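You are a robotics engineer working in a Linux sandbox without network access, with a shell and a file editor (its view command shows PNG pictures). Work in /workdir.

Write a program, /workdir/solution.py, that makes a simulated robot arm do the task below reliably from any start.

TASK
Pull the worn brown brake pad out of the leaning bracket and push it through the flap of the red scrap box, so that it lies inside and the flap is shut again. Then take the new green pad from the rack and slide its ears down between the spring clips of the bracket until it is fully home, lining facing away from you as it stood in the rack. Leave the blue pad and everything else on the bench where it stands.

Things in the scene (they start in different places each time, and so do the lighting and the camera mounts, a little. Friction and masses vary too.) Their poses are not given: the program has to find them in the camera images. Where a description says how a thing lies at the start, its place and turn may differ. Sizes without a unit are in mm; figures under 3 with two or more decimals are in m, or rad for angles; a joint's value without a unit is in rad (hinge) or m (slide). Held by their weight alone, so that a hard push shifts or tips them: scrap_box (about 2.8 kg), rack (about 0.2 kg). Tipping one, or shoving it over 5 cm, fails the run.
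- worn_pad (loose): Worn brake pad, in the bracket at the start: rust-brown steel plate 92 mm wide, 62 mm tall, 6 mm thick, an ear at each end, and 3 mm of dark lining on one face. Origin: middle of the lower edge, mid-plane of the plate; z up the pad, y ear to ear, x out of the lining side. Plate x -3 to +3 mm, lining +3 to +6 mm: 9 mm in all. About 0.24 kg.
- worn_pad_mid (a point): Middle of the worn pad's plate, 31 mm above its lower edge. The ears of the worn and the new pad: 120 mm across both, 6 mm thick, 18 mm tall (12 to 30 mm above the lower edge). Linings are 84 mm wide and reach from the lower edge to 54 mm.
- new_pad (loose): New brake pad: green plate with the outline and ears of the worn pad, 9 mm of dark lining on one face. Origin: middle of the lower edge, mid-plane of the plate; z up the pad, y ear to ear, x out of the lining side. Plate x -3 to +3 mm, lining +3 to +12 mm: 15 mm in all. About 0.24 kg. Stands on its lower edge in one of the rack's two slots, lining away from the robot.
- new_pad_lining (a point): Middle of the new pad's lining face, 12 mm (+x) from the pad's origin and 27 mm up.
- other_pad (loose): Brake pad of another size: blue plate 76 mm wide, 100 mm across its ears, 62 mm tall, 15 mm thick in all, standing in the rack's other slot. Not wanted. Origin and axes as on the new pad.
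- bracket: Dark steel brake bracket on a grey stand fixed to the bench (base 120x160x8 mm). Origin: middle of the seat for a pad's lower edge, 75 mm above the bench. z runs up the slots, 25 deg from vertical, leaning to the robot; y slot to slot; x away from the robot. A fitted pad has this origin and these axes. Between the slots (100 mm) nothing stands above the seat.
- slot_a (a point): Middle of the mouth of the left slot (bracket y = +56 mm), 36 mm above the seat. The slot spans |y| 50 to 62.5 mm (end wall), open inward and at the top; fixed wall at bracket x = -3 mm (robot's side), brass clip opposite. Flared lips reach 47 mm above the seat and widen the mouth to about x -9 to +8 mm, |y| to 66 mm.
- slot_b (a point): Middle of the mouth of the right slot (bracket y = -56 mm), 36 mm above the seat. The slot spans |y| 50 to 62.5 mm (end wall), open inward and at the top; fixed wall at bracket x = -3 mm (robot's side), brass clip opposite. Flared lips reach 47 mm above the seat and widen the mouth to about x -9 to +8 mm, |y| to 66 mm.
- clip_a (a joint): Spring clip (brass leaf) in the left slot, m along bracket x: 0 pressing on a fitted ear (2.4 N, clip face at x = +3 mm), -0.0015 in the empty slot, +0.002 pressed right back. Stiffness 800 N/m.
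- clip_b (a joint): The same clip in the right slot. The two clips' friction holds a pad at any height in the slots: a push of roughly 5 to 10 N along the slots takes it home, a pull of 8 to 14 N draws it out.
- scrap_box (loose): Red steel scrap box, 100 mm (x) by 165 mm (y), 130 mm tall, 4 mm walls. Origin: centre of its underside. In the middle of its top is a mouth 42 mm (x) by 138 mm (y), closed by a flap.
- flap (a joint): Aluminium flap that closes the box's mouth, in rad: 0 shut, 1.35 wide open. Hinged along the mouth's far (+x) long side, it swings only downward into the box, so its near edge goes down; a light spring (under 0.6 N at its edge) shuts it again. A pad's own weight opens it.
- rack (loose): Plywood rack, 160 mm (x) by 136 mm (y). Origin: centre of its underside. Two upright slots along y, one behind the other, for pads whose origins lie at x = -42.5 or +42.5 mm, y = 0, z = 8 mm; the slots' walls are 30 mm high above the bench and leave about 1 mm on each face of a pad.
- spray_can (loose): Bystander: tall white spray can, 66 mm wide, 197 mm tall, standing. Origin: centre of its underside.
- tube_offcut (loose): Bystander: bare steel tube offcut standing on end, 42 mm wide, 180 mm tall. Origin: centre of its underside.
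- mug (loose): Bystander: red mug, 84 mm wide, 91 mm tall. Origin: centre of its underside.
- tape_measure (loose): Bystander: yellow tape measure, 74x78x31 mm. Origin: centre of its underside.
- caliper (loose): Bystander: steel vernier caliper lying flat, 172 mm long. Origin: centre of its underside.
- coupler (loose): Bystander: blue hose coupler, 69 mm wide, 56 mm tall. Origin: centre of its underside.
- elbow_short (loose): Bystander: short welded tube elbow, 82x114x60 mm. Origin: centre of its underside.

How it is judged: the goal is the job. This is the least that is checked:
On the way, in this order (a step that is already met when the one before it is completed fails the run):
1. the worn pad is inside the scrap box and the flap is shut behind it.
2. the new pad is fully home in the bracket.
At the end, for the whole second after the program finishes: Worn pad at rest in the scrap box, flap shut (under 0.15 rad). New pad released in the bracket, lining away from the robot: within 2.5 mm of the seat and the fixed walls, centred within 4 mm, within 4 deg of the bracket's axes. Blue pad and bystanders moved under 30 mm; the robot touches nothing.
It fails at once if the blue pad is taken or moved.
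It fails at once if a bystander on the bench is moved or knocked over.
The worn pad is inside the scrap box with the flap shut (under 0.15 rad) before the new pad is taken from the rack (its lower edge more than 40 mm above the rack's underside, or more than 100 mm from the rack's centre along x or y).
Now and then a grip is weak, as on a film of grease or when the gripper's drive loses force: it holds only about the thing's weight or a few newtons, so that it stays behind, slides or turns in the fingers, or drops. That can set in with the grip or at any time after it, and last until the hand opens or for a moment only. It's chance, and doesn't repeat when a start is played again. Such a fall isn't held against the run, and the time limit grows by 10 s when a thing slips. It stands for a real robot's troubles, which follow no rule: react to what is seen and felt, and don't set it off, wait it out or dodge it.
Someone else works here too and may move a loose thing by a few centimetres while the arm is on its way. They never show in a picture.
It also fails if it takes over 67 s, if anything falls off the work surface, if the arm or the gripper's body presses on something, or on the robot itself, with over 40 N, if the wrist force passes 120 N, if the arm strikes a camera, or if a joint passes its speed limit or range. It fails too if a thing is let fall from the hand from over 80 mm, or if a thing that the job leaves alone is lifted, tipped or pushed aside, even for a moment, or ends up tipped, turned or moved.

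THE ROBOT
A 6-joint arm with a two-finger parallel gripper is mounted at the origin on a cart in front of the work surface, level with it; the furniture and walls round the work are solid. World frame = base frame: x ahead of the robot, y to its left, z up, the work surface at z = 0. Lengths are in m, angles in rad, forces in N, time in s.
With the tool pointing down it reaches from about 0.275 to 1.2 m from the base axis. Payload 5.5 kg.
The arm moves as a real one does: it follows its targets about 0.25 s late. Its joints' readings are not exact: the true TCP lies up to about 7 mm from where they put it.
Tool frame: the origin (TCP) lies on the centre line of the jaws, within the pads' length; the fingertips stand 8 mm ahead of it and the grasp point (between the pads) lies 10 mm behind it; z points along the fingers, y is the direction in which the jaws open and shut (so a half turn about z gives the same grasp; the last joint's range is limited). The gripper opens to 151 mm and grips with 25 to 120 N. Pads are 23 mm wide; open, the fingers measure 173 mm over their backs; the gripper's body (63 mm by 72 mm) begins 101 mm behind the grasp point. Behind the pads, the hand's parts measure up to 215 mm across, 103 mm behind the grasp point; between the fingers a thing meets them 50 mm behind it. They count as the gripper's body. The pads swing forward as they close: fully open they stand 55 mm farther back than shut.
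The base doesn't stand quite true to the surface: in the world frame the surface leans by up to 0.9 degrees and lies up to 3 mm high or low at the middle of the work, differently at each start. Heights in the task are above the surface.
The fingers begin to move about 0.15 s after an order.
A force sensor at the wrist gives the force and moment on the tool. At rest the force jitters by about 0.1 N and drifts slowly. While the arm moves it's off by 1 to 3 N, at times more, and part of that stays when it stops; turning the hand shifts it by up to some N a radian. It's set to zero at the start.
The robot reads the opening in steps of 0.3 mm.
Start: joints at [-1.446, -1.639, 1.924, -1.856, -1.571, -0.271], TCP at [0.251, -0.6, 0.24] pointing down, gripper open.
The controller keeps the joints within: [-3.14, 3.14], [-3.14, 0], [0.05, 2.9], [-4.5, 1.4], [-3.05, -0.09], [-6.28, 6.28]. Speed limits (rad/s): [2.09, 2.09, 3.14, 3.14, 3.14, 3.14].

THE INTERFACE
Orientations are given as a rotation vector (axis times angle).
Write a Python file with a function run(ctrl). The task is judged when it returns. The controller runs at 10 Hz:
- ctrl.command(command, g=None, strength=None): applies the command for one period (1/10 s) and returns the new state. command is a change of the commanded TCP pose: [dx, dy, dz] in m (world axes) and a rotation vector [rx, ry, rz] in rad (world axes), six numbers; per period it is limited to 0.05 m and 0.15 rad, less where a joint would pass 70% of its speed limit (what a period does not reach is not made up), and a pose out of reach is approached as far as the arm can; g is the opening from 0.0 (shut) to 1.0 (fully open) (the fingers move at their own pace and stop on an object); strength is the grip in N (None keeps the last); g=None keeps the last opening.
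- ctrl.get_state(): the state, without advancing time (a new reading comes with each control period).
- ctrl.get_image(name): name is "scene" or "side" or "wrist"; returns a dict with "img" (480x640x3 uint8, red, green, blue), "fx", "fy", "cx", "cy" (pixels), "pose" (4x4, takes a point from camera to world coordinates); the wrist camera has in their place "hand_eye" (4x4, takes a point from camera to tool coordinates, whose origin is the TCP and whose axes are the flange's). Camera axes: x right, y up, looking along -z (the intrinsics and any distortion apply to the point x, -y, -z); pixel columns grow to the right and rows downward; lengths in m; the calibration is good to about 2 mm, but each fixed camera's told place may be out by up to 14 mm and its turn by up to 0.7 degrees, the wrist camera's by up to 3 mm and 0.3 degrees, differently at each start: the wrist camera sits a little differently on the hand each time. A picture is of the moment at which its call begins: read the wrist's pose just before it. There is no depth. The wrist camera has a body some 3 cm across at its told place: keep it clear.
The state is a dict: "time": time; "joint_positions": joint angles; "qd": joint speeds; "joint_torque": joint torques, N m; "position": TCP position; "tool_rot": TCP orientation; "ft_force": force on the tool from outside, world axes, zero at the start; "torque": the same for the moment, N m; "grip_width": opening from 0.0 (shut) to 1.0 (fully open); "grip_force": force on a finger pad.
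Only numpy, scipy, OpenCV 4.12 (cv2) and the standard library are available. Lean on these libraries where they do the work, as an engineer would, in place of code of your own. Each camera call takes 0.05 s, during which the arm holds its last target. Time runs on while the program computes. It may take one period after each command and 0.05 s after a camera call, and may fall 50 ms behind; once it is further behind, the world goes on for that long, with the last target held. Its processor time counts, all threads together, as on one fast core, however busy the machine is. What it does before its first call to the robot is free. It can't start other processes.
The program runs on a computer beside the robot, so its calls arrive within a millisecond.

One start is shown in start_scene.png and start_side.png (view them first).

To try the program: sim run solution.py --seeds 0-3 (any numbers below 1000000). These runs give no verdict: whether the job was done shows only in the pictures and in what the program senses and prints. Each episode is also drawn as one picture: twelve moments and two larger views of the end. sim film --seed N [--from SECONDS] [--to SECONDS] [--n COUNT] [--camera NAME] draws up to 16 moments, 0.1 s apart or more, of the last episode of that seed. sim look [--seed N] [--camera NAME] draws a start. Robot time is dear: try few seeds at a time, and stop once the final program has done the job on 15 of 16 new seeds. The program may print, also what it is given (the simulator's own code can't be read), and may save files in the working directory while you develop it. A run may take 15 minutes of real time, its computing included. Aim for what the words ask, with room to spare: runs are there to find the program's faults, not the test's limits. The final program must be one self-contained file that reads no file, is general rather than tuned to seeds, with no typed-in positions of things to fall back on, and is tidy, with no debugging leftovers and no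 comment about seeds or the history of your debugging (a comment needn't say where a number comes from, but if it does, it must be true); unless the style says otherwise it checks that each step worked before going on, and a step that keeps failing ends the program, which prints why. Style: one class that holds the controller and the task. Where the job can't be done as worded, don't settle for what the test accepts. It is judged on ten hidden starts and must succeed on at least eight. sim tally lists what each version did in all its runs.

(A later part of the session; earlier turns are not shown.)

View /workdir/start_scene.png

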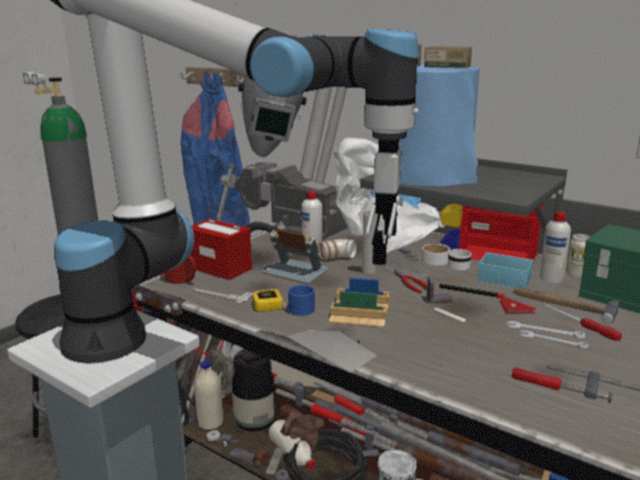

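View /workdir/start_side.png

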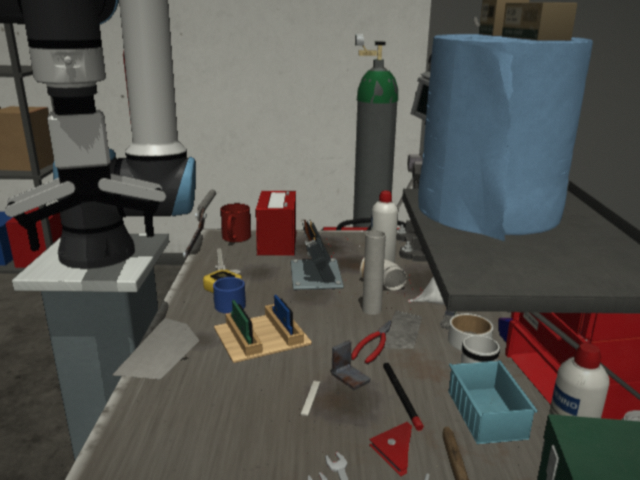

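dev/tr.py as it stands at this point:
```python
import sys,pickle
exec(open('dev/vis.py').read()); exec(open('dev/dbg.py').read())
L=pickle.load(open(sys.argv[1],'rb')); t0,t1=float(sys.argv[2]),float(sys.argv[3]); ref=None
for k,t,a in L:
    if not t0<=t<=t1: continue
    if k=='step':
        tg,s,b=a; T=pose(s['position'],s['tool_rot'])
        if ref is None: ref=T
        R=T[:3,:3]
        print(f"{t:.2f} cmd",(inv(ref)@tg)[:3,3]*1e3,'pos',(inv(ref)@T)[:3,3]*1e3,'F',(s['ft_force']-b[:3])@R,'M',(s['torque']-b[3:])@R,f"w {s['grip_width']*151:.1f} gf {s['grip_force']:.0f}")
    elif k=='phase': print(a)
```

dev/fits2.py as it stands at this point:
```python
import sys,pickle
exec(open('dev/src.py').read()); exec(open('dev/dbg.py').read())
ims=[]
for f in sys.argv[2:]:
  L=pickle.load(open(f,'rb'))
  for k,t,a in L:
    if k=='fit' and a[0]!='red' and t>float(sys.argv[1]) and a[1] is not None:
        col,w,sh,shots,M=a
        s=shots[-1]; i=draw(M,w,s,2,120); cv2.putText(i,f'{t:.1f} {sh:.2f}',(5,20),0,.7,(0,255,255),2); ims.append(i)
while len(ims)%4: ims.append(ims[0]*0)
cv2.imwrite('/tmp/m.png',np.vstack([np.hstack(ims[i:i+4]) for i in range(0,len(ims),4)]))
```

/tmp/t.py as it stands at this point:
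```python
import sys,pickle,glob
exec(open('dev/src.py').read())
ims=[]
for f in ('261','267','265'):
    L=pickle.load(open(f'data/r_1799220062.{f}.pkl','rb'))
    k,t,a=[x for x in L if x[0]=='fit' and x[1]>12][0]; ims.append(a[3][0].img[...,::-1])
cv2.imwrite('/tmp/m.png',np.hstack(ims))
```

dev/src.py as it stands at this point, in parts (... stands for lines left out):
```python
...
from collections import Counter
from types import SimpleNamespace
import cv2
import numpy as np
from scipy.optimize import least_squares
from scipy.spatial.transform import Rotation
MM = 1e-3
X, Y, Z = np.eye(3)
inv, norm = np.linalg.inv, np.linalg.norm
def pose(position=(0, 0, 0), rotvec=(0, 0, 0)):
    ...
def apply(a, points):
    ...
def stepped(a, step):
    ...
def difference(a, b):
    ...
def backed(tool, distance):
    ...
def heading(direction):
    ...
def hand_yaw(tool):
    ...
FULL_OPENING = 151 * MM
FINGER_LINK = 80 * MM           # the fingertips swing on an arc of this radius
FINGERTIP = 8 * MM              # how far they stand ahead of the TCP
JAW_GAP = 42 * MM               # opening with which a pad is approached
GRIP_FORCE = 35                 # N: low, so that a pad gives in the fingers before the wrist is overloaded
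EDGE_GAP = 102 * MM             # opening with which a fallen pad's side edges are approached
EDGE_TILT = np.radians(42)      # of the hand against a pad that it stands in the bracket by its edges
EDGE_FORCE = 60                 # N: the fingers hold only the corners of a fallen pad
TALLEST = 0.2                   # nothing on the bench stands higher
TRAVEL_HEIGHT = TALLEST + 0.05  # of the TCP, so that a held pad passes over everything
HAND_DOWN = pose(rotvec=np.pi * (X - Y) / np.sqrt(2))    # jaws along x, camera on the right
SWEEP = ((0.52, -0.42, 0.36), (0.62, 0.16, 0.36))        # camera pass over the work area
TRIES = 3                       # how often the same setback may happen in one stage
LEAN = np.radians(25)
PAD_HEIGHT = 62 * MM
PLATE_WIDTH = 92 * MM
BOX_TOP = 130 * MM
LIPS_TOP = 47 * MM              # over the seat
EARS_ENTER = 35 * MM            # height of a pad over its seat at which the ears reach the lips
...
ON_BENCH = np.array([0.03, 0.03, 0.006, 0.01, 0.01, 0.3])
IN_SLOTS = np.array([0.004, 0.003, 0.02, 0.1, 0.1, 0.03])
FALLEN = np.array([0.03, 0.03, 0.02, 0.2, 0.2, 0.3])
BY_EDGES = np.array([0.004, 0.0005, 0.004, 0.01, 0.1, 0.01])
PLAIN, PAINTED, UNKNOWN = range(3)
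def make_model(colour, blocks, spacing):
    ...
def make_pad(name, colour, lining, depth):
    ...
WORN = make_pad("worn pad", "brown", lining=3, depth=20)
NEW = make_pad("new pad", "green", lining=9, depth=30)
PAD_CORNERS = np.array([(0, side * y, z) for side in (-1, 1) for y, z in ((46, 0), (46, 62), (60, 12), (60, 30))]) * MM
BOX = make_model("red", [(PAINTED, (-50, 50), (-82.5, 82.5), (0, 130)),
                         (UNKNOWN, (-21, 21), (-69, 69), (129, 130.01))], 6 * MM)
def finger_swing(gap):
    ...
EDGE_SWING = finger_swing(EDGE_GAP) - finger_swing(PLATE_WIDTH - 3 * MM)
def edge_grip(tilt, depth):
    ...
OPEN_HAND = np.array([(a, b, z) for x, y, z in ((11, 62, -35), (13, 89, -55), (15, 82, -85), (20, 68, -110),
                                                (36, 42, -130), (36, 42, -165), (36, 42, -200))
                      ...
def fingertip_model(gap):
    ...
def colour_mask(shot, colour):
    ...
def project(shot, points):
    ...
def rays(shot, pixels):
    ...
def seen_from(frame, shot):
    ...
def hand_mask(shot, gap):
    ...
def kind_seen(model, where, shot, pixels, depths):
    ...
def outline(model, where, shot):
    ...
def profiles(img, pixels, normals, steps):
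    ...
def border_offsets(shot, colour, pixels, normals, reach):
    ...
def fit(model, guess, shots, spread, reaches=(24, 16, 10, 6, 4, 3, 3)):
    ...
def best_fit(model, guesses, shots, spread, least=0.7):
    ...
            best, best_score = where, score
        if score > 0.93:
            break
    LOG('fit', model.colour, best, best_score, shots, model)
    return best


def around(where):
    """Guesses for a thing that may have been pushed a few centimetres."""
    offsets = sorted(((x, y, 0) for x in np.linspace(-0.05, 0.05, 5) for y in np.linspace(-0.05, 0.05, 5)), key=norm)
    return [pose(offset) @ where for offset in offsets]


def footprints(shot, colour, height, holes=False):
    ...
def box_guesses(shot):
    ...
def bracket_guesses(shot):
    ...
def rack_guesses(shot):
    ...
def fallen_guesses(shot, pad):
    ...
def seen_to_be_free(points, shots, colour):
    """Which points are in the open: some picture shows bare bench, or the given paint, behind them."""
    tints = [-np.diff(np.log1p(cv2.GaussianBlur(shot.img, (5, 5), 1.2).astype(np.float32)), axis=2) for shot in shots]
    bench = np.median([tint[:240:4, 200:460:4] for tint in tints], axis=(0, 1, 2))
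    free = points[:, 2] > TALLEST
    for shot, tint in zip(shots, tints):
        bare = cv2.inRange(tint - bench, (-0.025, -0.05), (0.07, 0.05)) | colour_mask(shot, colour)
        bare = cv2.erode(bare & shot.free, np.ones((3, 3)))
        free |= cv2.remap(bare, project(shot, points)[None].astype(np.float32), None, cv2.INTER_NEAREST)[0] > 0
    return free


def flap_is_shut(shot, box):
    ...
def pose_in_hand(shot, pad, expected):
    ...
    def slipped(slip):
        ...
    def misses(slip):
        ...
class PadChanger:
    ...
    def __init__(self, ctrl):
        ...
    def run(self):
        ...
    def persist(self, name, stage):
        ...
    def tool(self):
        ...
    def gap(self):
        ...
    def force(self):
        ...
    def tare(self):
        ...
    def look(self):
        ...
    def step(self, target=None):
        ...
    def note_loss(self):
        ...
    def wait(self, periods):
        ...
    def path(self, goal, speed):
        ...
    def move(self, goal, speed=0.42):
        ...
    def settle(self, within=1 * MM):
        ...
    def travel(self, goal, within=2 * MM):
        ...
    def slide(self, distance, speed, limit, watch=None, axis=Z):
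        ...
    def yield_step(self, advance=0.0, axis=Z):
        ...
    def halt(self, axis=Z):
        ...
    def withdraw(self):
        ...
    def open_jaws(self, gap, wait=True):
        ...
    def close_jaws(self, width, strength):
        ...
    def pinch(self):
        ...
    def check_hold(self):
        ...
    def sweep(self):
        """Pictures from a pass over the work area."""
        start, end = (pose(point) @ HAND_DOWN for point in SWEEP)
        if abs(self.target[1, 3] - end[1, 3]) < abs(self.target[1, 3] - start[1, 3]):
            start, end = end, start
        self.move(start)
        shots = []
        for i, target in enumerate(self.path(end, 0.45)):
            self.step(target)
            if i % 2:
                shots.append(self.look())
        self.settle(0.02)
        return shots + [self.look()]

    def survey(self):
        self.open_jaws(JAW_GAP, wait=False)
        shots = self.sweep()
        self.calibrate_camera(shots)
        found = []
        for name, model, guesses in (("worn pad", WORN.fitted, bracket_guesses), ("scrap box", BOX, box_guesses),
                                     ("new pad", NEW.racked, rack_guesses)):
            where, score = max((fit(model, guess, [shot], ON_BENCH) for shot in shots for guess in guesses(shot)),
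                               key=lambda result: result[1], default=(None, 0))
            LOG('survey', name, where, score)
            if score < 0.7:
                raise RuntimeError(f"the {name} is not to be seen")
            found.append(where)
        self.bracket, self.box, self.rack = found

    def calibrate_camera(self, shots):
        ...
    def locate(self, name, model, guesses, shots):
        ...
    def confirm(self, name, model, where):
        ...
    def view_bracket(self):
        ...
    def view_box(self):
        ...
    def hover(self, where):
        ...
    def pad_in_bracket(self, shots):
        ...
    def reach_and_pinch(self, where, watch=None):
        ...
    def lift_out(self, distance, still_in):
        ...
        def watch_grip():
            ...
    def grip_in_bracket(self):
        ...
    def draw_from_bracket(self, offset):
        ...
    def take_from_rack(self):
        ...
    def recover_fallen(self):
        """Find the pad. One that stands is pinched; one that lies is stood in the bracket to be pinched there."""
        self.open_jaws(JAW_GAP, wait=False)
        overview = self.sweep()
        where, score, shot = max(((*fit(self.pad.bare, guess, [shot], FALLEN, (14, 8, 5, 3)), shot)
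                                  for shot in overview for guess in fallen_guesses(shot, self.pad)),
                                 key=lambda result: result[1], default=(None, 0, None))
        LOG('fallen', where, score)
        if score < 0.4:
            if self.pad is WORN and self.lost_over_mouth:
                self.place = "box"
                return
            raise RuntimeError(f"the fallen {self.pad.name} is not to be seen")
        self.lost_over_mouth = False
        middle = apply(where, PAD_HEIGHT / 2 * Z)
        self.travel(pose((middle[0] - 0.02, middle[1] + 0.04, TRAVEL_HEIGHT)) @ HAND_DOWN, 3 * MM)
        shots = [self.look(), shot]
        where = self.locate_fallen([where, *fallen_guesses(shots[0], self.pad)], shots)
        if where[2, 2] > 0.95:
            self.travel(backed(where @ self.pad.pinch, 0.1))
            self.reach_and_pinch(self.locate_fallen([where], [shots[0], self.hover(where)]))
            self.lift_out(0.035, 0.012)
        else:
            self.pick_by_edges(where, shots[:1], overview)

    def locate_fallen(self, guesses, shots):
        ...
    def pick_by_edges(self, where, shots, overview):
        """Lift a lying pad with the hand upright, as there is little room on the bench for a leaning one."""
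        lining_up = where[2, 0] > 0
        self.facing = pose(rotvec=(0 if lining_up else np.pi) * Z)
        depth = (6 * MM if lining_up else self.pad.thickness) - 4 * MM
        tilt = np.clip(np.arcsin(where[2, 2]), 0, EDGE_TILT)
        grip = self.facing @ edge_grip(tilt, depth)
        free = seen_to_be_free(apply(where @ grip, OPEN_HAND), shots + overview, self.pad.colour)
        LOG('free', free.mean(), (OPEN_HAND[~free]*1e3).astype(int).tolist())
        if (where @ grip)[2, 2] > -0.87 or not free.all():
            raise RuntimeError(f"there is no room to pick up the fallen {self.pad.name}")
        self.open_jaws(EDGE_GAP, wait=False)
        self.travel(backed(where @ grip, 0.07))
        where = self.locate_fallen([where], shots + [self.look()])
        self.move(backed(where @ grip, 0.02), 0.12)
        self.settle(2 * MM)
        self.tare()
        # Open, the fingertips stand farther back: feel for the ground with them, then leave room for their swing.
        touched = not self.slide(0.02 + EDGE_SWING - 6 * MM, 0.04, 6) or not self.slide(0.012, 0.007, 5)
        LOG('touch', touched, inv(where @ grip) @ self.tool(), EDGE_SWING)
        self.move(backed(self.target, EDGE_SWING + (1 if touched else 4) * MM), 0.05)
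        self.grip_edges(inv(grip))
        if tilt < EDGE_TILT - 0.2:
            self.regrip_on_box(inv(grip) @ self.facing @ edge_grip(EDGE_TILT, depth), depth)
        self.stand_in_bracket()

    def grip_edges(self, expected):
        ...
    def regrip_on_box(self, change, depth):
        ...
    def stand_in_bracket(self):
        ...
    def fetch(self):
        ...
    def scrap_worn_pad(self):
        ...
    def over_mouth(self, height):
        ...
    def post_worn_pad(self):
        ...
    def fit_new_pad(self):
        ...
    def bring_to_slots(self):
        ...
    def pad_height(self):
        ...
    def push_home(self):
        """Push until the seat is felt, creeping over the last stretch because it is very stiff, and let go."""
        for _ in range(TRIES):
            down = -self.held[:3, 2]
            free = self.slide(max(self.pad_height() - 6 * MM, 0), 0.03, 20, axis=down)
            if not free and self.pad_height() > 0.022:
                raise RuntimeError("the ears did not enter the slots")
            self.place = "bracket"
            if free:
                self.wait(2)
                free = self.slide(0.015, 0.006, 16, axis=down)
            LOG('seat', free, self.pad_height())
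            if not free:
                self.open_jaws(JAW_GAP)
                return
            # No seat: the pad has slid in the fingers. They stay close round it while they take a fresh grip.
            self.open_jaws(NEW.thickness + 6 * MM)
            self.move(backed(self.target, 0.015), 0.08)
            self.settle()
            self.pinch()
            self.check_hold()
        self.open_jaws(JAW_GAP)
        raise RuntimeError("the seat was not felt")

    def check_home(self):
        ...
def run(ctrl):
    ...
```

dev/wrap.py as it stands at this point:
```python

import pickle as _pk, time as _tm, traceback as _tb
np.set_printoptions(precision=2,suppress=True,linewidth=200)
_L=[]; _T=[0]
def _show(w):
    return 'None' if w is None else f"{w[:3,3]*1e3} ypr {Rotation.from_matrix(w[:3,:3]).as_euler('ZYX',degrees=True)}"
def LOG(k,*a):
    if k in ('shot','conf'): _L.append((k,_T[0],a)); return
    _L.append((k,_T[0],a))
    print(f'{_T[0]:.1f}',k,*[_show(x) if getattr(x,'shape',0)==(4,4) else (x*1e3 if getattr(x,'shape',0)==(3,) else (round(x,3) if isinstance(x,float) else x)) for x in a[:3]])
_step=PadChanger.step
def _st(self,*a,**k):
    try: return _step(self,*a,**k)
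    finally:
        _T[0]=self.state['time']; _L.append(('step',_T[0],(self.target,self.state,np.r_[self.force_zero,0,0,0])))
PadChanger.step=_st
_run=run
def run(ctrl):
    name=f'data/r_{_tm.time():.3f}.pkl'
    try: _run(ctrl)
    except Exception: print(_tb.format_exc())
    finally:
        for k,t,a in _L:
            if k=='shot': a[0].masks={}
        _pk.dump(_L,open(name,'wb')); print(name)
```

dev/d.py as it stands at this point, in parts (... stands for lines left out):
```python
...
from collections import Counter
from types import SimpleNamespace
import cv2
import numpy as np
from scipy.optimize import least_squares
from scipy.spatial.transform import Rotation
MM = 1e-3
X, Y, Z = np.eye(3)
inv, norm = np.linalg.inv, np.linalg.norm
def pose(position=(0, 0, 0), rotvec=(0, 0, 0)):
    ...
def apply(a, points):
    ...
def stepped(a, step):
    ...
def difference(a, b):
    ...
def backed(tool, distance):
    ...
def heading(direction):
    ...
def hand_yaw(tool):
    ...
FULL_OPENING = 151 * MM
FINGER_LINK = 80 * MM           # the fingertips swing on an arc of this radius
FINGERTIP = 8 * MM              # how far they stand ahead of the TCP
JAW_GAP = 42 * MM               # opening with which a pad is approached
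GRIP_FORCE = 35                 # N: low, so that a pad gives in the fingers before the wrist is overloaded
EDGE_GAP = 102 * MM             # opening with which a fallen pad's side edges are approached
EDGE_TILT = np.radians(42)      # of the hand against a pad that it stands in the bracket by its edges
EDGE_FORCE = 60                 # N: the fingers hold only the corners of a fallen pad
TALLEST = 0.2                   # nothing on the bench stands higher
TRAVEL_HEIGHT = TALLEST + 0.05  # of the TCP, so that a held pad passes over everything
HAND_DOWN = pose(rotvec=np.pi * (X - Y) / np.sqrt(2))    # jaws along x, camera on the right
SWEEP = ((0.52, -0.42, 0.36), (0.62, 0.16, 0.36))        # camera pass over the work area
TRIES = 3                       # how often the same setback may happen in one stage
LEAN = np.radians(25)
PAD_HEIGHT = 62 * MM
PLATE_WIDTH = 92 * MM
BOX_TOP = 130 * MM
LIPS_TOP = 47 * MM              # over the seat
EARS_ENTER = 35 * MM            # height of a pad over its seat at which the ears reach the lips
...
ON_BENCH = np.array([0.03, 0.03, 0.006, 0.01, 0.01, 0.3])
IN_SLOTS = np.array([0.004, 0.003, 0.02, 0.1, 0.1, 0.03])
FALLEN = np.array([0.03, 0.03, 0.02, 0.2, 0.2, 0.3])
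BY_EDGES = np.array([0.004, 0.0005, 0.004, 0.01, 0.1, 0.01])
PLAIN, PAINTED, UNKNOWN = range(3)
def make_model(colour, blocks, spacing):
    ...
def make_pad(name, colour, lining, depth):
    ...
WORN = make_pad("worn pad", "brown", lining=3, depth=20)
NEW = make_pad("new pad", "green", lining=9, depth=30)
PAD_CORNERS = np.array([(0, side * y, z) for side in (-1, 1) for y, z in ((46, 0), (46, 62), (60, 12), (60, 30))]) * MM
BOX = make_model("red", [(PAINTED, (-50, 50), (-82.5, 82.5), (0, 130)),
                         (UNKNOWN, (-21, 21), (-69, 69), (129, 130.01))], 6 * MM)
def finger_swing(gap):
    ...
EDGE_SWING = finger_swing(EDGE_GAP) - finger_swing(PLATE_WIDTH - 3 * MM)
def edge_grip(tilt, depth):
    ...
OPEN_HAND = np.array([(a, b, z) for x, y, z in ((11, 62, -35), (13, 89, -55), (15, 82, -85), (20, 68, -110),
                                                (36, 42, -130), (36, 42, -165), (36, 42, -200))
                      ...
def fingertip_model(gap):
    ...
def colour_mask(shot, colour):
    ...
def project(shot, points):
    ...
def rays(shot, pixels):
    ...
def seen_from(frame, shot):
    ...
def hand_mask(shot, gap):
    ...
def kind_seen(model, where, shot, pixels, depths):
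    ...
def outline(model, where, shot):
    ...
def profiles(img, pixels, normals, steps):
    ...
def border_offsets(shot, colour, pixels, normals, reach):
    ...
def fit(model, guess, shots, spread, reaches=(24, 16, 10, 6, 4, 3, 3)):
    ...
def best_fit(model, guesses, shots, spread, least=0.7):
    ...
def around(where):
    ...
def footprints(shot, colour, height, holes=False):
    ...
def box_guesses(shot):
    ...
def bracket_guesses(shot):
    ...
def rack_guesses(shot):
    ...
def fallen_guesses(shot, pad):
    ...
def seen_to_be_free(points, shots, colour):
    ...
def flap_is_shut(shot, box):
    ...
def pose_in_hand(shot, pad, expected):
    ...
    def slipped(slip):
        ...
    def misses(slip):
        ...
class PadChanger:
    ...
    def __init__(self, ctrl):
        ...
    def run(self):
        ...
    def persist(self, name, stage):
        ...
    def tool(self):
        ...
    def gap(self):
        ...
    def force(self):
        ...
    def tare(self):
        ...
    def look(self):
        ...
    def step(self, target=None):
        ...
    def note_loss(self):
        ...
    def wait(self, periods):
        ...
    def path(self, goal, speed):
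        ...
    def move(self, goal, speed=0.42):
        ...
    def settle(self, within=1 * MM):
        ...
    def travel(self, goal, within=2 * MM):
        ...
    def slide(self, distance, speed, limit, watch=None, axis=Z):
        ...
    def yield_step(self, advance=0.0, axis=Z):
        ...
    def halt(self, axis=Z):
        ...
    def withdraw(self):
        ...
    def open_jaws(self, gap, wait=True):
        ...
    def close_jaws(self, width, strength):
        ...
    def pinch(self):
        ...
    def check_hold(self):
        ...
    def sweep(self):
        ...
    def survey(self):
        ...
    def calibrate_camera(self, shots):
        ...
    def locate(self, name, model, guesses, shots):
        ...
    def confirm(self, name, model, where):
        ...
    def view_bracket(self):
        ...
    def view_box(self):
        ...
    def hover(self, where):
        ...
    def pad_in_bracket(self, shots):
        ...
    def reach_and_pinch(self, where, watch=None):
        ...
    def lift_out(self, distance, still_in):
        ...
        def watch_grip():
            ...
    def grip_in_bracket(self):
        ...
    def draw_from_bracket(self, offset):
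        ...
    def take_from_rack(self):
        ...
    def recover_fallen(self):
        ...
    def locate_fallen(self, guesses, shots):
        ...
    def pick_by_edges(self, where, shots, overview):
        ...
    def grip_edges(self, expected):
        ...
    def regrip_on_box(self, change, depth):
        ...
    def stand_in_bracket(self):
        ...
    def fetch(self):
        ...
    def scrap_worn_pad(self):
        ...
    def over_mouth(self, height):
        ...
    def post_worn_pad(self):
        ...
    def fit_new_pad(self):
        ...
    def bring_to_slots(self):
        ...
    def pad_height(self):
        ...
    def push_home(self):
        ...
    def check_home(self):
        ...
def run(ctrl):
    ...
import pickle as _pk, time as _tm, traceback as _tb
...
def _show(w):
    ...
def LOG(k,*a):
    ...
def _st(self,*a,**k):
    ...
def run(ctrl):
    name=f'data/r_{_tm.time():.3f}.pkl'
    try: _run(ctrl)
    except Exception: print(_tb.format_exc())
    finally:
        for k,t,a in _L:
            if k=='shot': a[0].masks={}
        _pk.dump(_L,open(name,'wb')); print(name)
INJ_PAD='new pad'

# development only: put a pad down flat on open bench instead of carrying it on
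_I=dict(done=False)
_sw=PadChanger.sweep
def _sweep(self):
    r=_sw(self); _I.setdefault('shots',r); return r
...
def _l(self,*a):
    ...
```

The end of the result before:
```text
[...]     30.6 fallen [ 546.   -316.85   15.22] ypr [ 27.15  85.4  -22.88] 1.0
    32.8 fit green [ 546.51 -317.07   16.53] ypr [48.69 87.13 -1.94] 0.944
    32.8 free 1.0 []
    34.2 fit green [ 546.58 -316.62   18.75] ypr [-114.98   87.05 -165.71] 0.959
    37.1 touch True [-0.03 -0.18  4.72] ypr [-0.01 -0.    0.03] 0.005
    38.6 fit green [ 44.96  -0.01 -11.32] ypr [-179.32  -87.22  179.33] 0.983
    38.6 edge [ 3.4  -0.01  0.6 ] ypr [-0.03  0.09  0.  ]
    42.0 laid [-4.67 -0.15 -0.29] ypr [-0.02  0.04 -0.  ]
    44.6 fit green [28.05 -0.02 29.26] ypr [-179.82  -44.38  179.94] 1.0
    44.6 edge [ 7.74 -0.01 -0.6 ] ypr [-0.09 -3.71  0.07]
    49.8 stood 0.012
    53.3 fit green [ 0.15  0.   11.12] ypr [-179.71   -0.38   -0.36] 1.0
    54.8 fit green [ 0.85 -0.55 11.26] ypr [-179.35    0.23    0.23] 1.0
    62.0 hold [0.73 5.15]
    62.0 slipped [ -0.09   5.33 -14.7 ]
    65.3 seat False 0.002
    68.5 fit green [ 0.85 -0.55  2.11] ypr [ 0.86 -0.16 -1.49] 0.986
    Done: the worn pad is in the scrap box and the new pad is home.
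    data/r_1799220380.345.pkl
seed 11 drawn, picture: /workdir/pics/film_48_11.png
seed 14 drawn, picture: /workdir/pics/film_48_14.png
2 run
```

```bash
cd /workdir; f=data/r_1799220380.345.pkl; python3 dev/tr.py $f 41.2 44.3 | cut -c1-140; python3 dev/tr.py $f 48 50.2 | cut -c1-140; python3 dev/fits2.py 32 $f
```

View /tmp/m.png

View /workdir/pics/film_48_11.png

```text
41.23 cmd [ 0.07 -0.02  2.72] pos [ 0.  0. -0.] F [-0.44 -0.4   2.61] M [ 0.02 -0.22  0.  ] w 89.7 gf 74
41.33 cmd [ 0.07 -0.02  2.72] pos [-0.07  0.05  1.55] F [-0.3  -0.31  2.23] M [ 0.   -0.21 -0.  ] w 89.7 gf 74
41.42 cmd [-0.07 -0.02  5.71] pos [-0.1   0.04  2.38] F [ 0.16  0.23 -0.06] M [-0.01 -0.21 -0.01] w 89.7 gf 74
41.52 cmd [-0.21 -0.02  8.71] pos [-0.1   0.02  3.63] F [-0.27  0.13 -0.29] M [ 0.01 -0.21 -0.01] w 89.7 gf 74
41.62 cmd [-0.25 -0.02  9.49] pos [-0.23  0.03  5.62] F [ 0.46  0.29 -0.5 ] M [ 0.02 -0.21  0.01] w 89.7 gf 74
41.73 cmd [-0.29 -0.02 10.26] pos [-0.36  0.05  7.44] F [ 0.25  0.44 -0.24] M [ 0.01 -0.21 -0.  ] w 89.7 gf 74
41.83 cmd [-0.33 -0.02 11.04] pos [-0.44  0.06  8.81] F [-0.21  0.44 -1.72] M [ 0.01 -0.3  -0.01] w 89.7 gf 74
41.92 cmd [-0.36 -0.02 11.82] pos [-0.16 -0.07  9.55] F [-0.97  0.82 -7.1 ] M [-0.06 -0.41  0.01] w 89.7 gf 74
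42.02 cmd [-0.25 -0.02  9.54] pos [ 0.02 -0.17 10.08] F [-1.66  0.96 -9.82] M [-0.14 -0.52  0.  ] w 89.7 gf 74
42.12 cmd [-0.25 -0.02  9.54] pos [ 0.12 -0.17  9.95] F [-0.49  1.01 -7.95] M [-0.1  -0.16  0.01] w 89.7 gf 74
42.23 cmd [-0.25 -0.02  9.54] pos [-0.1  -0.08  9.87] F [ 0.3   0.55 -2.36] M [-0.   -0.19 -0.  ] w 96.1 gf 0
42.33 cmd [-0.25 -0.02  9.54] pos [-0.29 -0.01  9.83] F [ 0.44  0.31 -2.68] M [ 0.   -0.15 -0.  ] w 102.0 gf 0
42.42 cmd [-0.02 -0.02  9.14] pos [-0.25 -0.05  9.66] F [ 0.52  0.23 -2.59] M [-0.   -0.09  0.01] w 102.0 gf 0
42.52 cmd [ 0.45 -0.02  8.32] pos [ 0.07 -0.04  9.46] F [ 0.79  0.79 -2.52] M [ 0.01 -0.07 -0.  ] w 102.0 gf 0
42.62 cmd [ 1.16 -0.02  7.1 ] pos [ 0.53 -0.03  9.31] F [ 1.84  1.02 -2.49] M [ 0.   -0.14 -0.  ] w 102.0 gf 0
42.73 cmd [ 1.87 -0.02  5.88] pos [ 1.35 -0.14  9.15] F [ 1.66  1.1  -2.41] M [ 0.01 -0.37  0.01] w 102.0 gf 0
42.83 cmd [ 2.58 -0.02  4.65] pos [ 2.28 -0.31  9.08] F [ 2.08 -0.52 -1.97] M [ 0.01 -0.66 -0.01] w 102.0 gf 0
42.92 cmd [ 3.29 -0.02  3.43] pos [ 3.44 -0.58  8.87] F [ 1.09  0.13 -2.19] M [ 0.02 -0.96 -0.01] w 102.0 gf 0
43.02 cmd [ 3.99 -0.02  2.21] pos [ 4.81 -0.99  8.39] F [ 1.64  1.43 -2.87] M [ 0.02 -1.25  0.  ] w 102.0 gf 0
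43.12 cmd [ 4.47 -0.02  1.39] pos [ 6.13 -1.4   7.76] F [ 0.29  0.94 -2.57] M [ 0.05 -1.58 -0.01] w 102.0 gf 0
43.23 cmd [ 4.7  -0.02  0.99] pos [ 6.63 -1.55  6.73] F [ 1.23  1.27 -1.44] M [ 0.04 -1.87 -0.01] w 102.0 gf 0
43.33 cmd [ 4.7  -0.02  0.99] pos [ 6.27 -1.28  5.2 ] F [ 0.32  1.29 -1.31] M [ 0.03 -2.07 -0.01] w 102.0 gf 0
43.42 cmd [ 4.7  -0.02  0.99] pos [ 5.55 -0.81  3.69] F [ 0.3   0.21 -1.33] M [ 0.   -2.14 -0.01] w 102.0 gf 0
43.52 cmd [ 4.7  -0.02  0.99] pos [ 5.14 -0.46  2.39] F [ 1.34  0.24 -1.84] M [-0.   -2.14 -0.01] w 102.0 gf 0
43.62 cmd [ 4.7  -0.02  0.99] pos [ 4.85 -0.22  1.77] F [ 1.57  0.14 -1.61] M [ 0.   -2.14 -0.01] w 102.0 gf 0
43.73 cmd [ 4.7  -0.02  0.99] pos [ 4.76 -0.12  1.38] F [ 1.34  0.38 -1.21] M [ 0.   -2.13 -0.01] w 102.0 gf 0
43.83 cmd [ 4.7  -0.02  0.99] pos [ 4.72 -0.06  1.16] F [ 1.39  0.17 -1.46] M [-0.01 -2.14 -0.  ] w 102.0 gf 0
43.92 cmd [ 4.7  -0.02  0.99] pos [ 4.69 -0.02  1.1 ] F [ 1.62  0.13 -0.87] M [ 0.01 -2.12 -0.01] w 95.5 gf 0
44.02 cmd [ 4.7  -0.02  0.99] pos [ 5.21 -0.22  0.26] F [ 5.55  0.25 -7.25] M [-0.15 -0.79 -0.12] w 88.6 gf 69
44.12 cmd [ 4.84 -0.01  0.87] pos [ 5.2  -0.24  0.22] F [ 5.38  0.07 -6.8 ] M [-0.1  -0.85 -0.12] w 88.6 gf 69
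44.23 cmd [ 5.06 -0.01 -3.57] pos [ 5.18 -0.23  0.13] F [ 4.67 -0.58 -2.99] M [ 0.23 -1.14 -0.13] w 88.6 gf 71
48.08 cmd [1.8  0.1  2.02] pos [-0.  0. -0.] F [ 0.07 -0.09  0.28] M [-0.    1.32 -0.01] w 88.3 gf 72
48.17 cmd [3.44 0.1  3.7 ] pos [0.64 0.   0.8 ] F [-0.21 -0.02  0.42] M [-0.01  1.32 -0.  ] w 88.3 gf 72
48.27 cmd [5.08 0.1  5.37] pos [1.7  0.01 2.  ] F [ 0.34 -0.2   0.43] M [-0.    1.33 -0.  ] w 88.3 gf 72
48.38 cmd [6.72 0.1  7.05] pos [3.05 0.   3.43] F [ 0.04 -0.25  0.46] M [-0.01  1.34 -0.02] w 88.3 gf 72
48.48 cmd [8.36 0.11 8.72] pos [ 4.56 -0.    4.98] F [0.36 0.28 0.27] M [-0.    1.34 -0.  ] w 88.3 gf 72
48.58 cmd [10.    0.11 10.4 ] pos [6.11 0.02 6.61] F [ 0.46  0.17 -0.37] M [-0.01  1.33 -0.  ] w 88.3 gf 72
48.67 cmd [11.64  0.11 12.07] pos [7.71 0.01 8.26] F [0.35 0.03 0.13] M [ 0.    1.33 -0.  ] w 88.3 gf 72
48.77 cmd [13.28  0.12 13.75] pos [9.34 0.   9.92] F [-0.05  0.2  -0.29] M [ 0.01  1.34 -0.02] w 88.3 gf 72
48.88 cmd [14.92  0.12 15.42] pos [10.98  0.01 11.57] F [ 0.22 -0.32 -0.05] M [-0.    1.34 -0.01] w 88.3 gf 72
48.98 cmd [16.56  0.12 17.1 ] pos [12.62 -0.   13.28] F [-0.02  0.15 -0.45] M [-0.01  1.34 -0.01] w 88.3 gf 72
49.08 cmd [18.2   0.13 18.77] pos [14.18  0.08 14.88] F [-6.71 -1.68 -7.13] M [ 0.33 -1.43  0.08] w 88.3 gf 72
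49.17 cmd [19.84  0.13 20.45] pos [15.8   0.24 16.32] F [-3.68 -0.41 -4.52] M [-0.24 -0.21 -0.24] w 88.3 gf 72
49.27 cmd [21.48  0.13 22.13] pos [17.49  0.24 18.  ] F [-3.86 -0.76 -5.09] M [-0.25 -0.34 -0.4 ] w 88.3 gf 72
49.38 cmd [23.12  0.14 23.8 ] pos [19.22  0.24 19.66] F [-1.66 -0.69 -3.58] M [-0.34  0.77 -0.34] w 88.3 gf 72
49.48 cmd [24.76  0.14 25.48] pos [20.92  0.31 21.23] F [-1.54 -0.59 -4.95] M [-0.44  0.74 -0.43] w 88.3 gf 73
49.58 cmd [24.76  0.14 25.48] pos [22.56  0.37 22.75] F [-0.55 -0.33 -6.57] M [-0.55  0.81 -0.53] w 88.3 gf 73
49.67 cmd [24.76  0.14 25.48] pos [23.74  0.44 23.77] F [-0.9  -0.35 -7.43] M [-0.6   0.87 -0.61] w 88.3 gf 73
49.77 cmd [24.76  0.14 25.48] pos [24.41  0.49 24.3 ] F [-0.68 -0.49 -7.8 ] M [-0.66  0.93 -0.63] w 88.3 gf 73
49.88 cmd [24.76  0.14 25.48] pos [24.72  0.54 24.58] F [-2.54 -0.74 -9.84] M [-0.58  0.24 -0.55] w 88.3 gf 74
49.98 cmd [24.76  0.14 25.48] pos [24.85  0.38 24.92] F [-0.61 -0.07 -1.55] M [ 0.06  1.02 -0.01] w 94.7 gf 0
50.08 cmd [24.76  0.14 25.48] pos [24.71  0.13 25.4 ] F [-0.44  0.13 -1.66] M [ 0.01  1.07 -0.  ] w 102.0 gf 0
50.17 cmd [24.76  0.14 21.31] pos [24.7   0.08 25.36] F [-0.46 -0.13 -1.35] M [ 0.01  1.08 -0.01] w 102.0 gf 0
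```

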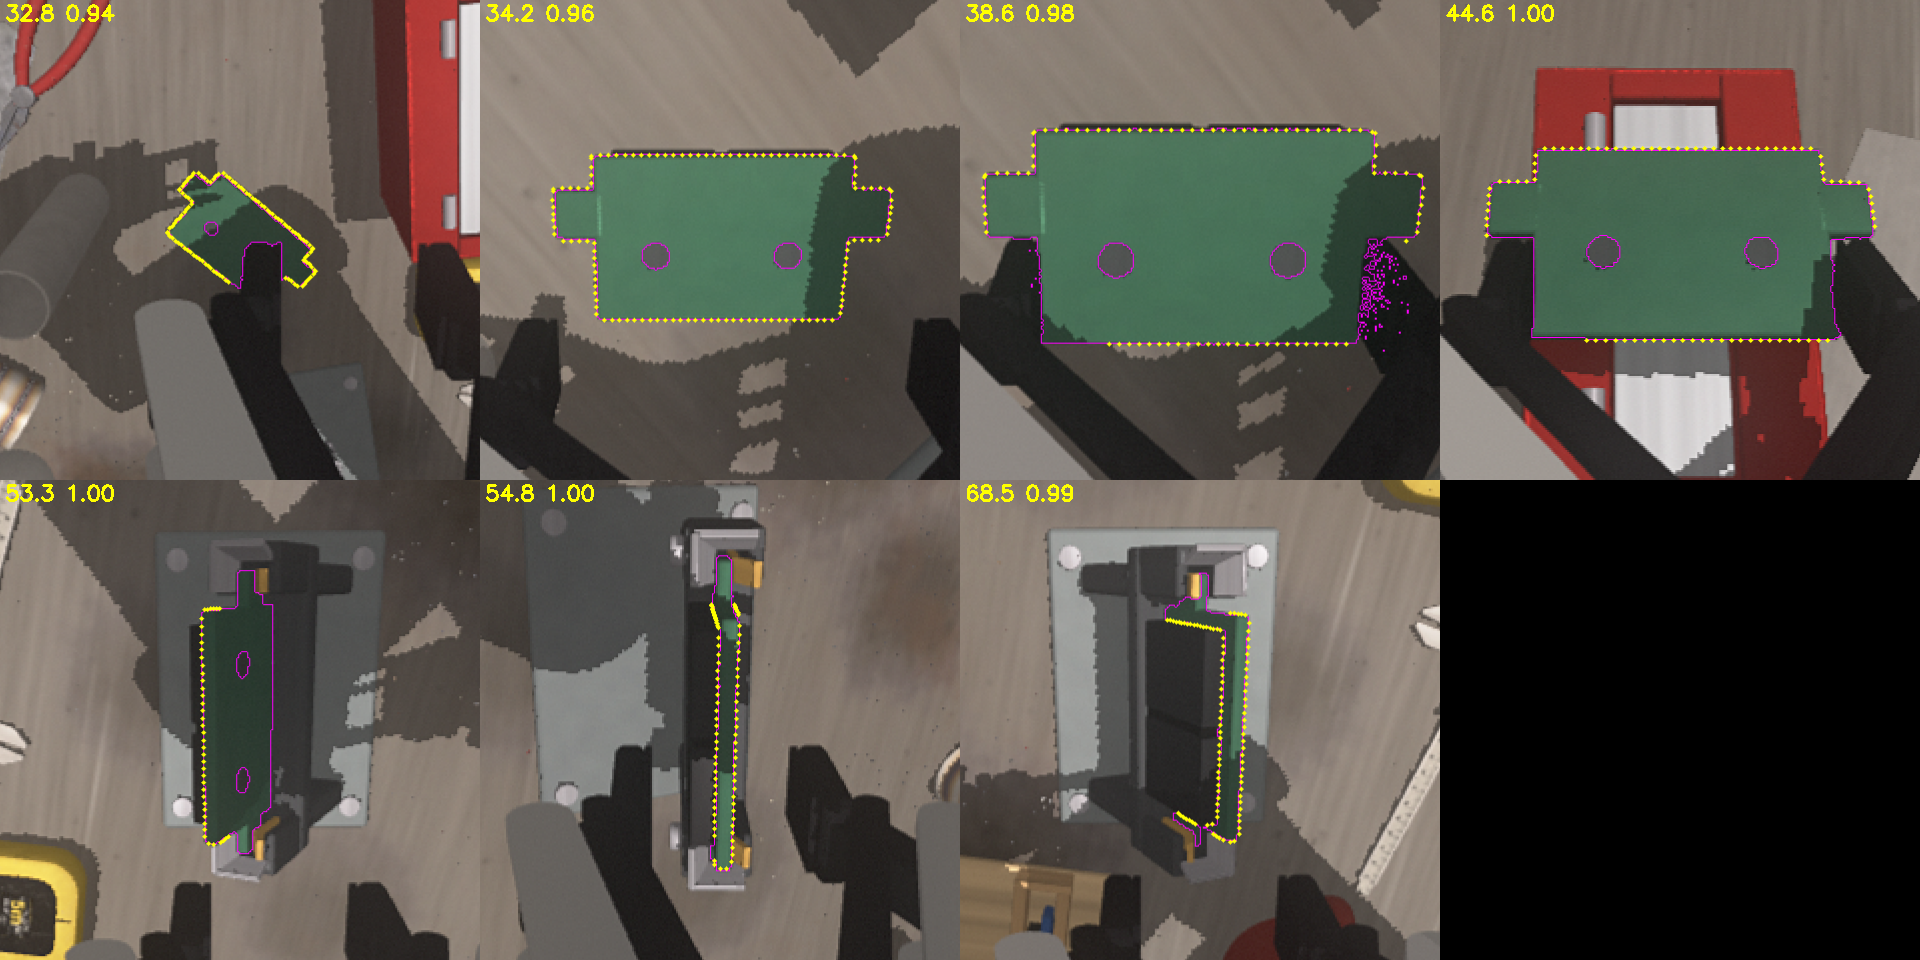

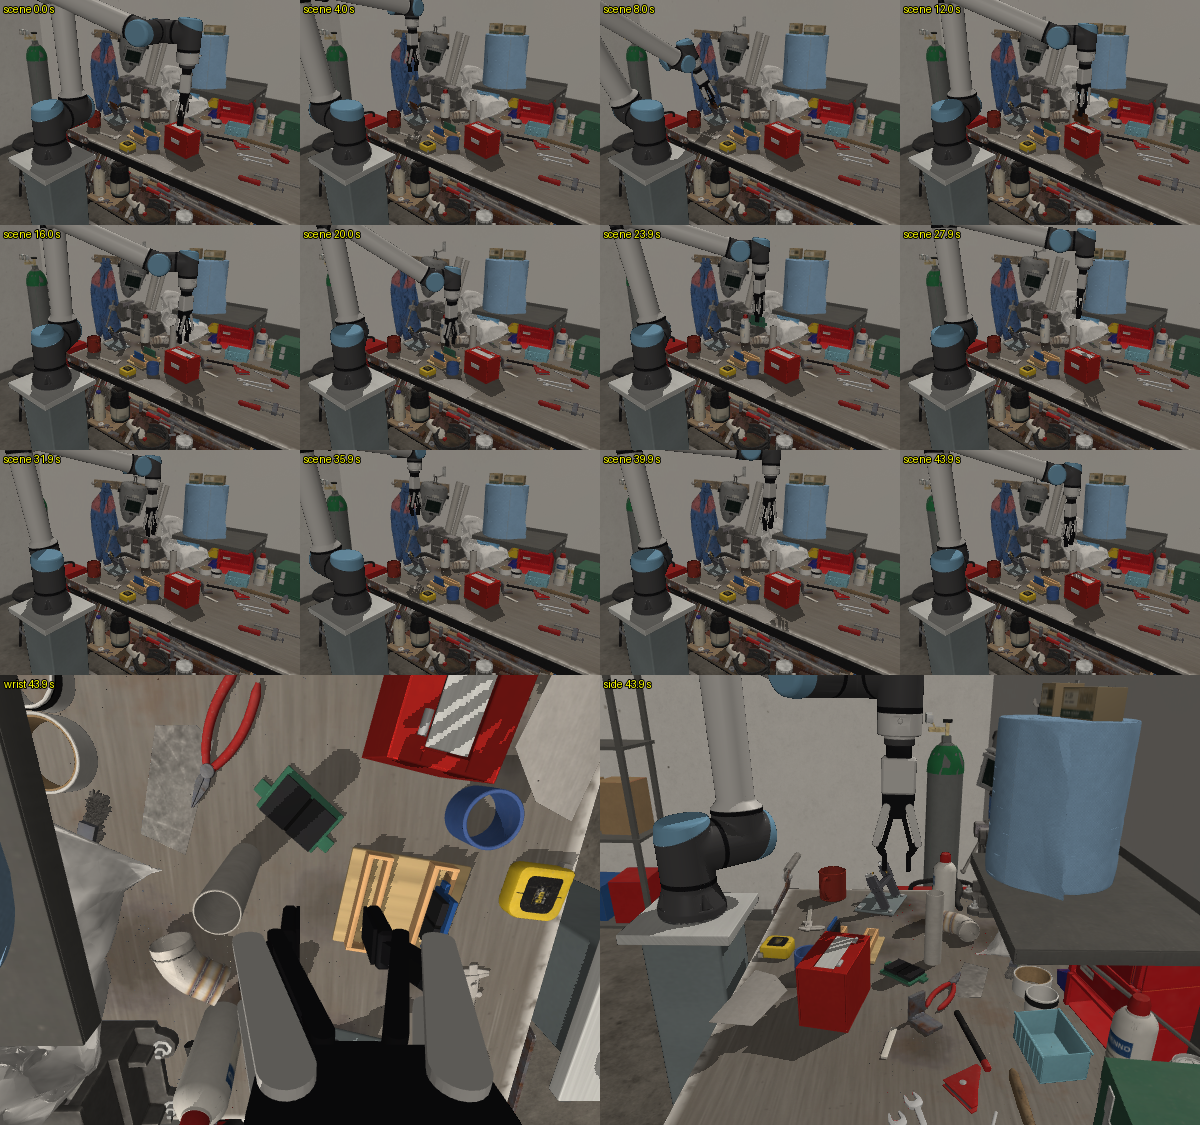

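```bash
cd /workdir; python3 - <<'E'
s=open('dev/src.py').read()
def rep(a,b):
    global s
    assert s.count(a)==1,a
    s=s.replace(a,b)
rep('''some picture shows bare bench, or the given paint, behind them."""''','''some picture shows the bench, the low rack or the given paint behind them."""''')
rep('''        bare = cv2.inRange(tint - bench, (-0.025, -0.05), (0.07, 0.05)) | colour_mask(shot, colour)
        bare = cv2.erode(bare & shot.free, np.ones((3, 3)))
        free |= cv2.remap(bare,''','''        low = (cv2.inRange(tint - bench, (-0.025, -0.05), (0.07, 0.05))
               | cv2.inRange(tint, (0.06, 0.24), (0.3, 0.48)) | colour_mask(shot, colour))
        low = cv2.erode(low & shot.free, np.ones((3, 3)))
        free |= cv2.remap(low,''')
rep('''        where, score, shot = max(((*fit(self.pad.bare, guess, [shot], FALLEN, (14, 8, 5, 3)), shot)
                                  for shot in overview for guess in fallen_guesses(shot, self.pad)),
                                 key=lambda result: result[1], default=(None, 0, None))
''','''        where, score = search(self.pad.bare, lambda shot: fallen_guesses(shot, self.pad), overview, FALLEN)
''')
rep('''            where, score = max((fit(model, guess, [shot], ON_BENCH) for shot in shots for guess in guesses(shot)),
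                               key=lambda result: result[1], default=(None, 0))
''','''            where, score = search(model, guesses, shots, ON_BENCH)
''')
rep('''def around(where):''','''def search(model, guesses, shots, spread):
    """Pose and score of the best fit to any one of the shots, from the guesses that a function makes in it."""
    return max((fit(model, guess, [shot], spread, (16, 10, 6, 4, 3)) for shot in shots for guess in guesses(shot)),
               key=lambda result: result[1], default=(None, 0))


def around(where):''')
rep('''        self.travel(pose((middle[0] - 0.02, middle[1] + 0.04, TRAVEL_HEIGHT)) @ HAND_DOWN, 3 * MM)
        shots = [self.look(), shot]
''','''        shots = []
        for aside in (-0.12, -0.01):
            self.travel(pose((middle[0] + aside, middle[1] + 0.07, TRAVEL_HEIGHT)) @ HAND_DOWN)
            shots.append(self.look())
''')
rep("[shots[0], self.hover(where)]","shots + [self.hover(where)]")
rep("self.pick_by_edges(where, shots[:1], overview)","self.pick_by_edges(where, shots, overview)")
rep('''        tilt = np.clip(np.arcsin(where[2, 2]), 0, EDGE_TILT)
''','''        tilt = min(np.arcsin(where[2, 2]), EDGE_TILT) if where[2, 2] > 0.25 else 0.0
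''')
rep('''                free = self.slide(0.015, 0.006, 16, axis=down)
            LOG('seat', free, self.pad_height())
            if not free:
''','''                free = self.slide(0.015, 0.006, 15, axis=down)
            LOG('seat', free, self.pad_height())
            if not free:
                # A firmer push squares a pad that has met the seat with one corner.
                self.wait(1)
                self.slide(3 * MM, 0.0025, 27, axis=down)
                LOG('seat2', self.pad_height())
''')
open('dev/src.py','w').write(s)
s=open('dev/wrap.py').read()
s=s.replace("        _pk.dump(_L,open(name,'wb')); print(name)","""        keep=[a[0] for k,t,a in _L if k=='shot']
        for x in keep: x.free=None if len(keep)>50 else x.free
        for x in keep[:max(0,len(keep)-45)]: x.img=None
        _pk.dump(_L,open(name,'wb')); print(name)""")
open('dev/wrap.py','w').write(s)
E
rm data/r_17992202* data/r_17992190*; (cat dev/src.py dev/wrap.py; echo "INJ_PAD='new pad'"; cat dev/inj2.py) > dev/d.py; sim run dev/d.py --seeds 11,15 | grep -v -e survey -e 'fit red' -e 'fit brown'| cut -c1-250; (cat dev/src.py dev/wrap.py; echo "INJ_PAD='worn pad'"; cat dev/inj2.py) > dev/d.py; sim run dev/d.py --seeds 12,17 | grep -v -e survey -e 'fit red' -e 'fit green'| cut -c1-250
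```

```text
seed 11: ran (47.88 s, 1.88 s of it while the program computed)
  peaks (forces smoothed over 0.04 s; joint_speed as a share of its limit): {'wrist_N': 12.67, 'joint_speed': 0.51}
  printed:
    3.3 cal [ 3.45 -1.52  0.  ] 0.961
    11.4 hold [-0.2   3.35]
    18.4 fit green [ 516.66 -230.13    7.31] ypr [-9.73  0.01 -0.  ] 1.0
    20.2 fit green [ 517.5  -229.02    4.97] ypr [-9.62 -0.01  0.02] 0.972
    drop at [ 0.59 -0.12] 7 -1 0.7348382413827913
    injection took 4.399999999999999
    27.1 s, trying to fit the new pad: injected.
    30.4 fallen [ 601.03 -105.85   -7.21] ypr [ 27.68 -87.03  14.  ] 0.991
    33.6 fit green [ 602.54 -104.28    3.63] ypr [-147.34  -87.14 -171.17] 0.996
    33.6 free 0.979 [[20, 0, -110], [20, 17, -110]]
    33.6 s, trying to fit the new pad: there is no room to pick up the fallen new pad.
    36.8 fallen [ 600.1  -107.73   -8.4 ] ypr [ -7.   -87.97  48.24] 0.994
    40.0 fit green [ 602.58 -104.28    3.9 ] ypr [-149.67  -86.83 -168.87] 0.972
    40.0 free 0.979 [[20, 0, -110], [20, 17, -110]]
    40.0 s, trying to fit the new pad: there is no room to pick up the fallen new pad.
    43.1 fallen [ 600.94 -105.98   -6.56] ypr [ 35.51 -85.97   6.34] 0.996
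    46.4 fit green [ 602.55 -104.29    3.58] ypr [-144.92  -87.04 -173.62] 0.972
    46.4 free 0.979 [[20, 0, -110], [20, 17, -110]]
    46.4 s, trying to fit the new pad: there is no room to pick up the fallen new pad.
    Giving up: could not fit the new pad: there is no room to pick up the fallen new pad, 3 times.
    data/r_1799220840.974.pkl
seed 15: ran (76.84 s, 2.29 s of it while the program computed)
  peaks (forces smoothed over 0.04 s; joint_speed as a share of its limit): {'wrist_N': 33.34, 'joint_speed': 0.46}
  printed:
    3.3 cal [0.86 2.55 0.  ] 0.978
    8.8 s, trying to scrap the worn pad: the grip on the worn pad went weak.
    16.6 hold [-1.25  2.86]
    23.5 fit green [ 449.71 -246.59    7.3 ] ypr [24.44 -0.08 -0.  ] 0.938
    25.2 fit green [ 449.7  -246.57    7.35] ypr [24.52 -0.05 -0.02] 0.972
    drop at [ 0.46 -0.1 ] 8 -1 0.10001832513994258
    injection took 4.099999999999998
    31.8 s, trying to fit the new pad: injected.
    35.5 fallen [ 480.85 -102.43    9.32] ypr [ -8.15  85.51 169.93] 0.907
    39.3 fit green [ 481.01 -100.28    8.01] ypr [-158.84  -82.76  160.17] 0.991
    39.3 free 0.99 [[-11, 46, -35]]
    39.3 s, trying to fit the new pad: there is no room to pick up the fallen new pad.
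    42.5 fallen [ 476.15 -103.93   -8.8 ] ypr [177.76  52.98  -3.96] 0.88
    46.2 fit green [ 481.02 -100.41    7.7 ] ypr [-157.73  -83.    158.93] 0.993
    46.2 free 1.0 []
    49.3 fit green [ 481.05 -100.87    8.75] ypr [-167.25  -85.76  168.57] 0.927
    52.2 touch True [0.18 0.28 5.46] ypr [ 0.01  0.01 -0.04] 0.005
    53.7 fit green [45.93  0.11 -4.7 ] ypr [ -1.69  87.84 178.09] 0.881
    53.7 edge [-3.85 -0.11 -0.43] ypr [ 0.06  2.16 -0.22]
    58.5 laid [ 0.77  0.29 -0.36] ypr [-0.04 -0.05  0.  ]
    61.0 s, trying to fit the new pad: the fingers missed the new pad.
    64.9 fallen [ 434.87 -517.92  127.01] ypr [  45.19  -86.63 -140.51] 0.966
    68.6 fit green [ 435.5  -521.49  131.55] ypr [103.95 -89.59 160.4 ] 0.971
    68.6 free 0.958 [[-11, 62, -35], [11, 62, -35], [-13, 66, -55], [13, 66, -55]]
    68.6 s, trying to fit the new pad: there is no room to pick up the fallen new pad.
    71.7 fallen [ 435.93 -518.76  131.71] ypr [  76.38  -86.37 -171.91] 0.967
    75.3 fit green [ 435.47 -521.47  132.41] ypr [ 84.6  -88.19 179.71] 0.96
    75.3 free 0.958 [[-11, 62, -35], [11, 62, -35], [-13, 66, -55], [13, 66, -55]]
    75.3 s, trying to fit the new pad: there is no room to pick up the fallen new pad.
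    Giving up: could not fit the new pad: there is no room to pick up the fallen new pad, 3 times.
    data/r_1799220840.971.pkl
seed 11 drawn, picture: /workdir/pics/film_50_11.png
seed 15 drawn, picture: /workdir/pics/film_50_15.png
2 run
seed 12: ran (34.73 s, 1.23 s of it while the program computed)
  peaks (forces smoothed over 0.04 s; joint_speed as a share of its limit): {'wrist_N': 12.9, 'joint_speed': 0.4}
  printed:
    3.3 cal [0.08 0.06 0.  ] 0.885
    5.5 fit brown [ 443.56 -282.2    79.41] ypr [-11.27 -25.    -0.01] 0.993
    7.0 fit brown [ 443.6  -281.98   78.1 ] ypr [-10.93 -25.22  -0.18] 0.969
    drop at [ 0.46 -0.5 ] 8 -1 -0.21511065367476323
    injection took 4.1
    13.6 s, trying to scrap the worn pad: injected.
    16.5 fallen [ 495.22 -506.64    3.  ] ypr [ -5.73 -64.48  -7.32] 1.0
    20.1 fit brown [ 496.14 -508.59   12.91] ypr [-175.45  -87.34  162.87] 0.932
    20.1 free 0.969 [[20, -17, -110], [20, 0, -110], [20, 17, -110]]
    20.1 s, trying to scrap the worn pad: there is no room to pick up the fallen worn pad.
    23.1 fallen [ 497.39 -507.22   18.07] ypr [ 155.93  -86.8  -168.46] 0.996
    26.6 fit brown [ 496.1  -508.46   14.46] ypr [170.17 -85.22 177.23] 0.978
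    26.6 free 0.969 [[20, -17, -110], [20, 0, -110], [20, 17, -110]]
    26.6 s, trying to scrap the worn pad: there is no room to pick up the fallen worn pad.
    29.6 fallen [ 495.38 -507.05    4.87] ypr [ -9.29 -65.14  -3.54] 0.996
    33.2 fit brown [ 496.07 -508.5    14.31] ypr [170.93 -85.46 176.47] 0.948
    33.2 free 0.969 [[20, -17, -110], [20, 0, -110], [20, 17, -110]]
    33.2 s, trying to scrap the worn pad: there is no room to pick up the fallen worn pad.
    Giving up: could not scrap the worn pad: there is no room to pick up the fallen worn pad, 3 times.
    data/r_1799221197.836.pkl
seed 17: ran (34.25 s, 1.75 s of it while the program computed)
  peaks (forces smoothed over 0.04 s; joint_speed as a share of its limit): {'wrist_N': 13.82, 'joint_speed': 0.36}
  printed:
    3.3 cal [-0.79 -0.04  0.  ] 0.91
    5.0 fit brown [508.01  14.06  82.28] ypr [ -4.87 -25.04   0.14] 1.0
    6.5 fit brown [507.97  14.11  82.43] ypr [ -4.86 -24.98   0.21] 0.969
    drop at [ 0.61 -0.35] 7 -1 -0.10505815033939891
    injection took 4.699999999999999
    13.8 s, trying to scrap the worn pad: injected.
    16.6 fallen [ 647.56 -352.6     3.02] ypr [-18.01 -81.35  13.12] 1.0
    19.9 fit brown [ 648.48 -353.79   10.26] ypr [-175.41  -87.37  169.24] 0.939
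    19.9 free 0.979 [[20, 0, -110], [20, 17, -110]]
    19.9 s, trying to scrap the worn pad: there is no room to pick up the fallen worn pad.
    22.9 fallen [ 647.67 -353.18    4.14] ypr [-15.66 -82.4   10.53] 1.0
    26.3 fit brown [ 648.49 -353.87   10.53] ypr [-170.2   -86.85  164.03] 0.956
    26.3 free 0.979 [[20, 0, -110], [20, 17, -110]]
    26.3 s, trying to scrap the worn pad: there is no room to pick up the fallen worn pad.
    29.4 fallen [ 647.67 -353.12    4.17] ypr [-16.73 -82.67  11.65] 1.0
    32.8 fit brown [ 648.51 -353.88   10.45] ypr [-172.7   -86.95  166.54] 0.939
    32.8 free 0.979 [[20, 0, -110], [20, 17, -110]]
    32.8 s, trying to scrap the worn pad: there is no room to pick up the fallen worn pad.
    Giving up: could not scrap the worn pad: there is no room to pick up the fallen worn pad, 3 times.
    data/r_1799221197.832.pkl
seed 12 drawn, picture: /workdir/pics/film_52_12.png
seed 17 drawn, picture: /workdir/pics/film_52_17.png
2 run
```

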